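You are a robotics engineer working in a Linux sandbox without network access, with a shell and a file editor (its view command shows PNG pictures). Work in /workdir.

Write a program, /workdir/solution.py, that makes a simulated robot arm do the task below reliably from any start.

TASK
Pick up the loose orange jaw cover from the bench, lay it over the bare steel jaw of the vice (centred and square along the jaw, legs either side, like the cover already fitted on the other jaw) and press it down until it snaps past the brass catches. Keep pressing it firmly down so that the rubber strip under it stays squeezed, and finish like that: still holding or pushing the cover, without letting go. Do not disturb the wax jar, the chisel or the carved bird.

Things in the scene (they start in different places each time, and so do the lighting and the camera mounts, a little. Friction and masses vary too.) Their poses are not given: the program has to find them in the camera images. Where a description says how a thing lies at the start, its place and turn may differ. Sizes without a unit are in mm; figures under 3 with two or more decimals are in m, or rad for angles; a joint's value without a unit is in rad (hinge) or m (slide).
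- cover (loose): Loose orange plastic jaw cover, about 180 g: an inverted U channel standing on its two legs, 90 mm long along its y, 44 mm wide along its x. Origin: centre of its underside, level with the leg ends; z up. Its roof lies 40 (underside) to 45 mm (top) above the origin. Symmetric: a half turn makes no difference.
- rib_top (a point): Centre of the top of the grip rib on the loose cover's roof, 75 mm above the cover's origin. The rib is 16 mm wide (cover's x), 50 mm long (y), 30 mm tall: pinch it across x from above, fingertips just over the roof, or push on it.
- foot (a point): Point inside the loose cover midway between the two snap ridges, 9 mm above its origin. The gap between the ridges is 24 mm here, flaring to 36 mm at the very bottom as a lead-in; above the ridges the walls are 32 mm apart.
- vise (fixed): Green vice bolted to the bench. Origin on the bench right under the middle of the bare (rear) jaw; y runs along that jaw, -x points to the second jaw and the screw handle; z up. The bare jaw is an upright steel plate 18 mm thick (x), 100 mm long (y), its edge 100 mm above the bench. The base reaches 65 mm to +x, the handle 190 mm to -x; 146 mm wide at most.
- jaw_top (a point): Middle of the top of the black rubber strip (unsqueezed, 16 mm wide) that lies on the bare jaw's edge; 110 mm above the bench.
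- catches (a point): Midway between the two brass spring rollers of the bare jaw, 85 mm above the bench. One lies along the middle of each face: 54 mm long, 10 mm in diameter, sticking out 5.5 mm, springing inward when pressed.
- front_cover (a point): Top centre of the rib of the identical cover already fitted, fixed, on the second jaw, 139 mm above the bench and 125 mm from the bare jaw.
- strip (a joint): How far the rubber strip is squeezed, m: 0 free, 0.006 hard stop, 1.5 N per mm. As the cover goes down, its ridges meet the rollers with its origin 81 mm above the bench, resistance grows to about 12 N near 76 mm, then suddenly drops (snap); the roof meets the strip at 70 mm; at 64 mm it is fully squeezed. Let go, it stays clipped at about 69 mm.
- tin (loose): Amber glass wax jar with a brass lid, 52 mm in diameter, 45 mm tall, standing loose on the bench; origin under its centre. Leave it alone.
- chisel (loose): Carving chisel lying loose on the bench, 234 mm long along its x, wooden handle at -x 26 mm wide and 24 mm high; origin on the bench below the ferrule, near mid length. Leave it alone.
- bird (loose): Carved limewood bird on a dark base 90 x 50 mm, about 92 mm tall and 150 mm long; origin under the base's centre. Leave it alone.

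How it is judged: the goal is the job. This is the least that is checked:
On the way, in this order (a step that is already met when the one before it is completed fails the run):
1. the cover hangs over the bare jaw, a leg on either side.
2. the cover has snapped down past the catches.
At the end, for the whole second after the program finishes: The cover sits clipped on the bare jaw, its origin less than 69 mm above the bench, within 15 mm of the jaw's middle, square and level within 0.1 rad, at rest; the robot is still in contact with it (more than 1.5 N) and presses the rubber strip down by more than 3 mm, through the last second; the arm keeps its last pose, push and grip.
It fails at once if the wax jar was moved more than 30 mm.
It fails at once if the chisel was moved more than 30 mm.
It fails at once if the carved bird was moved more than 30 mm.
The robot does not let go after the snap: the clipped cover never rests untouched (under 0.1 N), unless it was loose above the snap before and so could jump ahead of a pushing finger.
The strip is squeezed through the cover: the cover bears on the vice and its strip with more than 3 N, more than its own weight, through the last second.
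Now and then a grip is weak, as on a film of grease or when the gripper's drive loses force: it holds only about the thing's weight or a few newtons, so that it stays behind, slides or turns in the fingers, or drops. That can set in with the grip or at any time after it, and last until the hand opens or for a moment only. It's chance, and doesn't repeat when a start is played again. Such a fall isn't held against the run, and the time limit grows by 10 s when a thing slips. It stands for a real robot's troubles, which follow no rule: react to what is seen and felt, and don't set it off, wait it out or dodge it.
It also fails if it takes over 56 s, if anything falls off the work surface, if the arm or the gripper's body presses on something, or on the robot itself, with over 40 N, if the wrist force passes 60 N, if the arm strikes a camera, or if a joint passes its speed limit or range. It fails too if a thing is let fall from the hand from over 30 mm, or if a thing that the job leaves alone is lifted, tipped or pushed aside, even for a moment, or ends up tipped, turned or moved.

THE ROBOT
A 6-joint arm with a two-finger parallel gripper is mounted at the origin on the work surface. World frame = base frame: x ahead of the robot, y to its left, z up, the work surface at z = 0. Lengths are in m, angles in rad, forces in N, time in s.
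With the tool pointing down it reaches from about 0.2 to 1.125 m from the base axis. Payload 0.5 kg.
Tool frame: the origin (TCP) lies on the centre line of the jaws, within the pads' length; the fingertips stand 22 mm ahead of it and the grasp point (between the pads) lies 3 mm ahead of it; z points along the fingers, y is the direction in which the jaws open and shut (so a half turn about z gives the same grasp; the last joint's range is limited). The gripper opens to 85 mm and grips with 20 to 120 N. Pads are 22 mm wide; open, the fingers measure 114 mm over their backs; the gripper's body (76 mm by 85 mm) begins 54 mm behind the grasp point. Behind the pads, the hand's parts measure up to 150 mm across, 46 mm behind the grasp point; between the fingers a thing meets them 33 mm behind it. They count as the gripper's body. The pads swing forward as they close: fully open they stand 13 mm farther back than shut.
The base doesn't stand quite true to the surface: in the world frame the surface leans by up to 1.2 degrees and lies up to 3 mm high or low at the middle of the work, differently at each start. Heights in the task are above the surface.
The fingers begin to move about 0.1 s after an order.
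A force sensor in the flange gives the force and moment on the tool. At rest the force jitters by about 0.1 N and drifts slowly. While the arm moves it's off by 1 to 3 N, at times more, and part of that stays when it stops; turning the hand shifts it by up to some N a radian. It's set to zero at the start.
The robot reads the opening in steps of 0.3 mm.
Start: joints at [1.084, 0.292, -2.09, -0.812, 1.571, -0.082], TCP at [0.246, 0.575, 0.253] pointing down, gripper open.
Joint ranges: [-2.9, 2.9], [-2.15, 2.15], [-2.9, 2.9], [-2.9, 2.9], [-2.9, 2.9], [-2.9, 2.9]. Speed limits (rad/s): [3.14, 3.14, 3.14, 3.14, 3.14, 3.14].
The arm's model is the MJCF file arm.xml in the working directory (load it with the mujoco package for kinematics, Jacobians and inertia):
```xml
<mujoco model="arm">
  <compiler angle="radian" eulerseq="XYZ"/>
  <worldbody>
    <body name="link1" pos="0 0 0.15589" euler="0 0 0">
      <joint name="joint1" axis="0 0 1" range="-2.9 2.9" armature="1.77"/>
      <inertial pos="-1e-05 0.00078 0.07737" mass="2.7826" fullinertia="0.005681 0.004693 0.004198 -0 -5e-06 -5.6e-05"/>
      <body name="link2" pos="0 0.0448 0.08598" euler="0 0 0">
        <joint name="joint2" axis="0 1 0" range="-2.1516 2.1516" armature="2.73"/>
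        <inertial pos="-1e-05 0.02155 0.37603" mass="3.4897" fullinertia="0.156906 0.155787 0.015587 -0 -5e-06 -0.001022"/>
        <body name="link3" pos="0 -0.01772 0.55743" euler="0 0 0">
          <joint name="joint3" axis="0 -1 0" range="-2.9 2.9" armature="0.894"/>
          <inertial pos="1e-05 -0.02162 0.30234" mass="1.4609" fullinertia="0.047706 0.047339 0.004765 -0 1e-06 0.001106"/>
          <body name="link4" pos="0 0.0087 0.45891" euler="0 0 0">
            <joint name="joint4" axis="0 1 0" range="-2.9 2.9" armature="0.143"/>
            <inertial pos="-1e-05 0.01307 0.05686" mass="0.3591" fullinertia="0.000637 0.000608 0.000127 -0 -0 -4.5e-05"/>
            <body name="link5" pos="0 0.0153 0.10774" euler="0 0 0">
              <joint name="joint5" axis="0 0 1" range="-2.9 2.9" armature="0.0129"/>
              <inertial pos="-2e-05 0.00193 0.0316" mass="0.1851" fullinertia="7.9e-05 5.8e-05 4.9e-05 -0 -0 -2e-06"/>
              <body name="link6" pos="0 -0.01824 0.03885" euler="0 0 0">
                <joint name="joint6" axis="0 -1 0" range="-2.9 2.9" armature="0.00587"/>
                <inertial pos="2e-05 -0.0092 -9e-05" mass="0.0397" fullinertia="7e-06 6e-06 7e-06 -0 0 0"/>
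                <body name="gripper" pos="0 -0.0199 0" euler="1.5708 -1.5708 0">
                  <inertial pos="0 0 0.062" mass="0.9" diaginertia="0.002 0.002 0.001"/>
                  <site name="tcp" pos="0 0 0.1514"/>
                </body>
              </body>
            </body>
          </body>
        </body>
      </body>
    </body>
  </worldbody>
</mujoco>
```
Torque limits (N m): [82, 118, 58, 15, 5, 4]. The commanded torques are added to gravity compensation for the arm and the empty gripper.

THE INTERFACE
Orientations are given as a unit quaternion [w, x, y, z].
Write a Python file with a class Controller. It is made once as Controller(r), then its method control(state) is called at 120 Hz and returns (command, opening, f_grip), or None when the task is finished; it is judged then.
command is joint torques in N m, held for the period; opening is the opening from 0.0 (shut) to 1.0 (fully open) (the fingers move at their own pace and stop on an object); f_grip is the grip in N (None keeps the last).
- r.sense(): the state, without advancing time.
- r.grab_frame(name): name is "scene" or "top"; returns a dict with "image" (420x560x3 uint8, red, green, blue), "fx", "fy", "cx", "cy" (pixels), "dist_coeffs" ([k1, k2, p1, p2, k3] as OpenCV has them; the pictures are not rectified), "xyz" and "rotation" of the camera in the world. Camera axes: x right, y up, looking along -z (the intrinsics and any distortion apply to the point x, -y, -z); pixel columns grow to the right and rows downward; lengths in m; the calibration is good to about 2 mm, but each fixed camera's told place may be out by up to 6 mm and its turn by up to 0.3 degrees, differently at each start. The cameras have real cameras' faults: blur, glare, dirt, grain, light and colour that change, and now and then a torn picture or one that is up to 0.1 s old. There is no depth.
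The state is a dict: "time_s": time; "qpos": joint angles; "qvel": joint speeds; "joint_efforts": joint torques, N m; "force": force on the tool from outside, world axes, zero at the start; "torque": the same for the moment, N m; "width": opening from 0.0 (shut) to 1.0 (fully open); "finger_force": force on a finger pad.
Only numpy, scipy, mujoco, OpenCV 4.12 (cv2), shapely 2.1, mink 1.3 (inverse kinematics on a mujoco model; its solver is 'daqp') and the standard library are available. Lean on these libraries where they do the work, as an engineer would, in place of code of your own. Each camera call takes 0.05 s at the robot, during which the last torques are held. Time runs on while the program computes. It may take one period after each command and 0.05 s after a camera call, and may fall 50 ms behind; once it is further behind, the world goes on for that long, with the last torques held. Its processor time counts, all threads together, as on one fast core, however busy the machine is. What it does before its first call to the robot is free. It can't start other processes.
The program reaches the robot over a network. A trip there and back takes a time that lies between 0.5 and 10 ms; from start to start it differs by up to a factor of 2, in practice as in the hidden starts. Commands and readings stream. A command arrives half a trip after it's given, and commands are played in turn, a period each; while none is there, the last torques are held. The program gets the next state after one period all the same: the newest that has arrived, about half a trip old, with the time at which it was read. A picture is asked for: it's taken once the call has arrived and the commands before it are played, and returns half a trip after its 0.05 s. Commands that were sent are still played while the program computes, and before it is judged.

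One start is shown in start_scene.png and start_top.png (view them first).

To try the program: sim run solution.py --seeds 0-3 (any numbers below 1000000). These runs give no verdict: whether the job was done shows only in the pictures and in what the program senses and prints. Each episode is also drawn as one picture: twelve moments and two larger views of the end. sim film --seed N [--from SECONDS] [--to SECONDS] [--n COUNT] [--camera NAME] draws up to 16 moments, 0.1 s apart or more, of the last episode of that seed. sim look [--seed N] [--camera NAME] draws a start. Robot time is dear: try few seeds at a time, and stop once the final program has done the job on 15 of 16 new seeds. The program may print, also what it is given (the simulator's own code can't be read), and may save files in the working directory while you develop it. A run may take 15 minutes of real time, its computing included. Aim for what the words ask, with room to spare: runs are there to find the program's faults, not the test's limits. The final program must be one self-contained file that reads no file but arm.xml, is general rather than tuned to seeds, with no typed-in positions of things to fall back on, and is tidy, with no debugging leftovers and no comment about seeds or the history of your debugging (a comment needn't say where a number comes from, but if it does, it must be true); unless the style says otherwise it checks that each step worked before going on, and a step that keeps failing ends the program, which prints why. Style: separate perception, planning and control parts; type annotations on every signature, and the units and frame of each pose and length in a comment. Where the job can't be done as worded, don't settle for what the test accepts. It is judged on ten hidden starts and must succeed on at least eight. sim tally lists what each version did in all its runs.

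View /workdir/start_scene.png

View /workdir/start_top.png

```bash
cd /workdir; ls -la; cat arm.xml; sim --help; sim run --help; sim look --help; sim film --help; nproc; python -V
```

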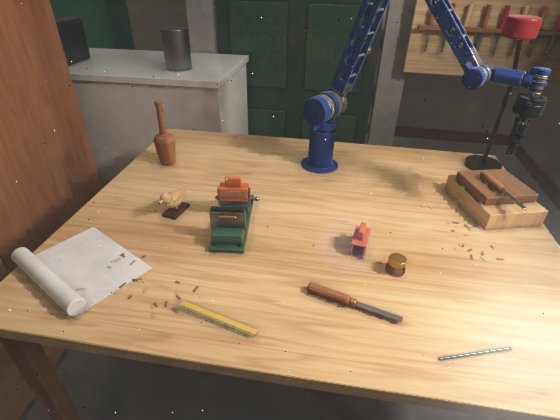

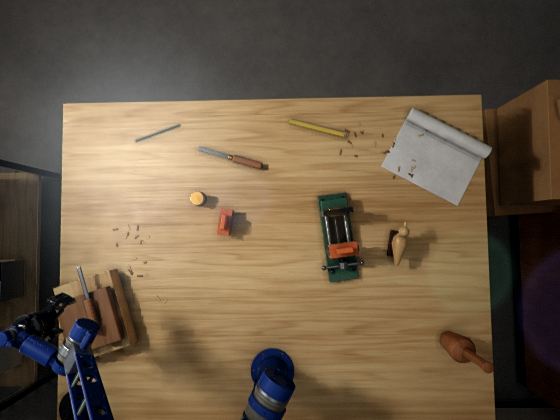

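```text
total 608
drwxr-xr-x  3 agent agent   4096 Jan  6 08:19 .
drwxr-xr-x 23 root  root    4096 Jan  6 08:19 ..
-rw-r--r--  1 agent agent   2062 Jan  1  1970 arm.xml
drwxr-xr-x  2 agent agent   4096 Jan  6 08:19 pics
-rw-r--r--  1 agent agent 284003 Jan  1  1970 start_scene.png
-rw-r--r--  1 agent agent 319307 Jan  1  1970 start_top.png
<mujoco model="arm">
  <compiler angle="radian" eulerseq="XYZ"/>
  <worldbody>
    <body name="link1" pos="0 0 0.15589" euler="0 0 0">
      <joint name="joint1" axis="0 0 1" range="-2.9 2.9" armature="1.77"/>
      <inertial pos="-1e-05 0.00078 0.07737" mass="2.7826" fullinertia="0.005681 0.004693 0.004198 -0 -5e-06 -5.6e-05"/>
      <body name="link2" pos="0 0.0448 0.08598" euler="0 0 0">
        <joint name="joint2" axis="0 1 0" range="-2.1516 2.1516" armature="2.73"/>
        <inertial pos="-1e-05 0.02155 0.37603" mass="3.4897" fullinertia="0.156906 0.155787 0.015587 -0 -5e-06 -0.001022"/>
        <body name="link3" pos="0 -0.01772 0.55743" euler="0 0 0">
          <joint name="joint3" axis="0 -1 0" range="-2.9 2.9" armature="0.894"/>
          <inertial pos="1e-05 -0.02162 0.30234" mass="1.4609" fullinertia="0.047706 0.047339 0.004765 -0 1e-06 0.001106"/>
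          <body name="link4" pos="0 0.0087 0.45891" euler="0 0 0">
            <joint name="joint4" axis="0 1 0" range="-2.9 2.9" armature="0.143"/>
            <inertial pos="-1e-05 0.01307 0.05686" mass="0.3591" fullinertia="0.000637 0.000608 0.000127 -0 -0 -4.5e-05"/>
            <body name="link5" pos="0 0.0153 0.10774" euler="0 0 0">
              <joint name="joint5" axis="0 0 1" range="-2.9 2.9" armature="0.0129"/>
              <inertial pos="-2e-05 0.00193 0.0316" mass="0.1851" fullinertia="7.9e-05 5.8e-05 4.9e-05 -0 -0 -2e-06"/>
              <body name="link6" pos="0 -0.01824 0.03885" euler="0 0 0">
                <joint name="joint6" axis="0 -1 0" range="-2.9 2.9" armature="0.00587"/>
                <inertial pos="2e-05 -0.0092 -9e-05" mass="0.0397" fullinertia="7e-06 6e-06 7e-06 -0 0 0"/>
                <body name="gripper" pos="0 -0.0199 0" euler="1.5708 -1.5708 0">
                  <inertial pos="0 0 0.062" mass="0.9" diaginertia="0.002 0.002 0.001"/>
                  <site name="tcp" pos="0 0 0.1514"/>
                </body>
              </body>
            </body>
          </body>
        </body>
      </body>
    </body>
  </worldbody>
</mujoco>usage: sim [-h] {run,look,film,tally} ...

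positional arguments:
  {run,look,film,tally}

options:
  -h, --help            show this help message and exit
usage: sim run [-h] [--seeds SEEDS] [--film] program

positional arguments:
  program

options:
  -h, --help     show this help message and exit
  --seeds SEEDS
  --film
usage: sim look [-h] [--seed SEED] [--camera CAMERA]

options:
  -h, --help       show this help message and exit
  --seed SEED
  --camera CAMERA
usage: sim film [-h] [--seed SEED] [--from START] [--to STOP] [--n N]
                [--camera CAMERA]

options:
  -h, --help       show this help message and exit
  --seed SEED
  --from START
  --to STOP
  --n N
  --camera CAMERA
4
Python 3.13.15
```

```bash
cd /workdir; mkdir -p data; cat > cap.py <<'E'
import numpy as np, pickle, time, os
class Controller:
    def __init__(s, r):
        s.r=r
        out={'scene':[], 'top':[]}
        print(r.sense())
        for i in range(4):
            for c in out: out[c].append(r.grab_frame(c))
        n=len([f for f in os.listdir('data') if f.startswith('cap')])
        for c in out: print(c,{k:v for k,v in out[c][0].items() if k!='image'})
        pickle.dump(out,open(f'data/cap_{int(out["top"][0]["xyz"][0]*1e6)}.pkl','wb'))
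        print(int(out["top"][0]["xyz"][0]*1e6), r.sense())
    def control(s, st): return None
E
sim run cap.py --seeds 0-3; ls data pics; python -c "import matplotlib; print(1)"; pip list 2>/dev/null
```

```text
seed 0: ran (1.71 s)
  peaks (forces smoothed over 0.04 s; joint_speed as a share of its limit): {'wrist_N': 0.43, 'joint_speed': 0.0}
  printed:
    {'time_s': 0.0, 'qpos': array([ 1.08418988,  0.29271235, -2.09178813, -0.81105906,  1.57080341,
           -0.08184025]), 'qvel': array([ 6.75193439e-04, -3.90210011e-04, -1.36216349e-03, -5.65235885e-04,
           -1.12837118e-03, -4.35220575e-05]), 'joint_efforts': array([-4.74745831e-02, -1.76267284e+01,  9.16411506e+00, -1.77200044e+00,
           -1.08548238e-02,  1.31478984e-02]), 'force': array([0., 0., 0.]), 'torque': array([-5.15648641e-05, -7.25534112e-04,  4.38883130e-04]), 'finger_force': 0.0, 'width': 1.0000936768149882}
    scene {'fx': 381.28125, 'fy': 380.2575, 'cx': 281.46875, 'cy': 217.27875, 'dist_coeffs': array([-0.05182,  0.05373,  0.00024,  0.00125, -0.01751]), 'xyz': array([1.38677035, 0.07258753, 0.7032354 ]), 'rotation': array([0.57497889, 0.30232507, 0.34138684, 0.67930394])}
    top {'fx': 360.6575, 'fy': 360.6575, 'cx': 279.5, 'cy': 209.5, 'dist_coeffs': array([-0.,  0.,  0.,  0.,  0.]), 'xyz': array([ 0.49771828, -0.07199623,  1.2457549 ]), 'rotation': array([-0.70400477, -0.02643034,  0.02029432,  0.70941304])}
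    497718 {'time_s': 0.4083, 'qpos': array([ 1.08420211,  0.29269391, -2.09176733, -0.81106332,  1.57080466,
           -0.08177371]), 'qvel': array([-0.00068086,  0.00158443,  0.00101168,  0.00011743,  0.00066689,
           -0.00060529]), 'joint_efforts': array([ -0.07808833, -17.98781943,   9.30750168,  -1.74974282,
             0.01998733,  -0.01899771]), 'force': array([-0.29931838, -0.20942191,  0.42209681]), 'torque': array([ 0.0109933 , -0.00620517, -0.00196023]), 'finger_force': 0.0, 'width': 1.0000936768149882}
seed 1: ran (1.71 s)
  peaks (forces smoothed over 0.04 s; joint_speed as a share of its limit): {'wrist_N': 0.43, 'joint_speed': 0.0}
  printed:
    {'time_s': 0.0, 'qpos': array([ 1.08422405,  0.29271768, -2.09184121, -0.811073  ,  1.57081317,
           -0.08179063]), 'qvel': array([-2.53269858e-04,  2.64007148e-04, -1.16421075e-03, -6.17617822e-05,
            1.46152582e-03,  1.12515571e-03]), 'joint_efforts': array([ -0.25041533, -17.32954727,   9.34174079,  -1.78153214,
             0.01844912,   0.03059291]), 'force': array([0., 0., 0.]), 'torque': array([0.00840935, 0.00560591, 0.00316874]), 'finger_force': 0.0, 'width': 1.0000936768149882}
    scene {'fx': 381.28125, 'fy': 380.2575, 'cx': 281.46875, 'cy': 217.27875, 'dist_coeffs': array([-0.05182,  0.05373,  0.00024,  0.00125, -0.01751]), 'xyz': array([1.40013561, 0.05971172, 0.64707009]), 'rotation': array([0.58212342, 0.31747661, 0.35239504, 0.6604231 ])}
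    top {'fx': 360.6575, 'fy': 360.6575, 'cx': 279.5, 'cy': 209.5, 'dist_coeffs': array([-0.,  0.,  0.,  0.,  0.]), 'xyz': array([ 0.50073742, -0.04616815,  1.26539522]), 'rotation': array([-0.69961695, -0.0212185 ,  0.02109739,  0.71389131])}
    500737 {'time_s': 0.4083, 'qpos': array([ 1.08422744,  0.29268734, -2.09176792, -0.81107408,  1.57078499,
           -0.08177664]), 'qvel': array([ 0.00056461,  0.00018637, -0.0007784 ,  0.00040155,  0.00092533,
           -0.00071269]), 'joint_efforts': array([-2.71668588e-01, -1.75884777e+01,  9.44954168e+00, -1.80384407e+00,
            8.30683953e-04,  2.35789226e-02]), 'force': array([0.03860602, 0.22865516, 0.517381  ]), 'torque': array([ 0.00455454, -0.00941244, -0.00553483]), 'finger_force': 0.0, 'width': 1.0000936768149882}
seed 2: ran (1.71 s)
  peaks (forces smoothed over 0.04 s; joint_speed as a share of its limit): {'wrist_N': 0.42, 'joint_speed': 0.0}
  printed:
    {'time_s': 0.0, 'qpos': array([ 1.08423011,  0.29273289, -2.09179605, -0.81105941,  1.57078711,
           -0.08177567]), 'qvel': array([-0.00042042, -0.00057392,  0.00083509,  0.00047563,  0.00080422,
           -0.00103095]), 'joint_efforts': array([ 3.51912110e-03, -1.77761119e+01,  9.12492831e+00, -1.77018478e+00,
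           -6.13400864e-03, -2.36549056e-02]), 'force': array([0., 0., 0.]), 'torque': array([-0.00012909,  0.0012217 ,  0.00092127]), 'finger_force': 0.0, 'width': 1.0000936768149882}
    scene {'fx': 381.28125, 'fy': 380.2575, 'cx': 281.46875, 'cy': 217.27875, 'dist_coeffs': array([-0.05182,  0.05373,  0.00024,  0.00125, -0.01751]), 'xyz': array([1.40340583, 0.0770293 , 0.68938897]), 'rotation': array([0.57665984, 0.29497964, 0.35091059, 0.67624862])}
    top {'fx': 360.6575, 'fy': 360.6575, 'cx': 279.5, 'cy': 209.5, 'dist_coeffs': array([-0.,  0.,  0.,  0.,  0.]), 'xyz': array([ 0.48674556, -0.04821181,  1.26887422]), 'rotation': array([ 0.71186904,  0.02261657, -0.03066214, -0.70127797])}
    486745 {'time_s': 0.4083, 'qpos': array([ 1.08419479,  0.29267386, -2.09176907, -0.81108076,  1.57082098,
           -0.08180376]), 'qvel': array([-0.00013134, -0.00024743, -0.00042441,  0.00057908,  0.00015905,
            0.00097304]), 'joint_efforts': array([ 7.99829969e-03, -1.79983677e+01,  9.17851275e+00, -1.76477620e+00,
            6.97986005e-03,  2.77034042e-02]), 'force': array([-0.00790181,  0.07111245,  0.2930172 ]), 'torque': array([ 0.0219454 , -0.00380535,  0.00334348]), 'finger_force': 0.0, 'width': 1.0000936768149882}
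seed 3: ran (1.71 s)
  peaks (forces smoothed over 0.04 s; joint_speed as a share of its limit): {'wrist_N': 0.43, 'joint_speed': 0.0}
  printed:
    {'time_s': 0.0, 'qpos': array([ 1.08418804,  0.2927295 , -2.09181259, -0.81106049,  1.5708223 ,
           -0.08180039]), 'qvel': array([-0.00064146,  0.00069782,  0.00012816,  0.00074298, -0.00026548,
           -0.00071176]), 'joint_efforts': array([ 3.01168305e-01, -1.78312700e+01,  9.11133741e+00, -1.73323670e+00,
            2.41730425e-02, -4.70582282e-03]), 'force': array([0., 0., 0.]), 'torque': array([-0.00662022,  0.00103691,  0.00504676]), 'finger_force': 0.0, 'width': 1.0000936768149882}
    scene {'fx': 381.28125, 'fy': 380.2575, 'cx': 281.46875, 'cy': 217.27875, 'dist_coeffs': array([-0.05182,  0.05373,  0.00024,  0.00125, -0.01751]), 'xyz': array([1.39128285, 0.06713354, 0.7013565 ]), 'rotation': array([0.58260496, 0.29210871, 0.34268122, 0.6766192 ])}
    top {'fx': 360.6575, 'fy': 360.6575, 'cx': 279.5, 'cy': 209.5, 'dist_coeffs': array([-0.,  0.,  0.,  0.,  0.]), 'xyz': array([ 0.47905848, -0.05470162,  1.26667217]), 'rotation': array([ 0.71490385,  0.02712409, -0.01645372, -0.69850272])}
    479058 {'time_s': 0.4083, 'qpos': array([ 1.08418744,  0.29268867, -2.09172988, -0.8111182 ,  1.57079819,
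           -0.08178888]), 'qvel': array([-6.52159470e-05, -7.54903187e-05,  3.79014810e-04,  2.50669154e-04,
            1.12569297e-03, -1.72637868e-04]), 'joint_efforts': array([  0.27650435, -17.98956014,   9.25616857,  -1.76311671,
             0.02199646,   0.04510604]), 'force': array([-0.05100258,  0.11996089,  0.37695951]), 'torque': array([ 0.01480065,  0.00177578, -0.00330999]), 'finger_force': 0.0, 'width': 1.0000936768149882}
4 run
data:
cap_479058.pkl
cap_486745.pkl
cap_497718.pkl
cap_500737.pkl

pics:
Traceback (most recent call last):
  File "<string>", line 1, in <module>
    import matplotlib; print(1)
    ^^^^^^^^^^^^^^^^^
ModuleNotFoundError: No module named 'matplotlib'
```

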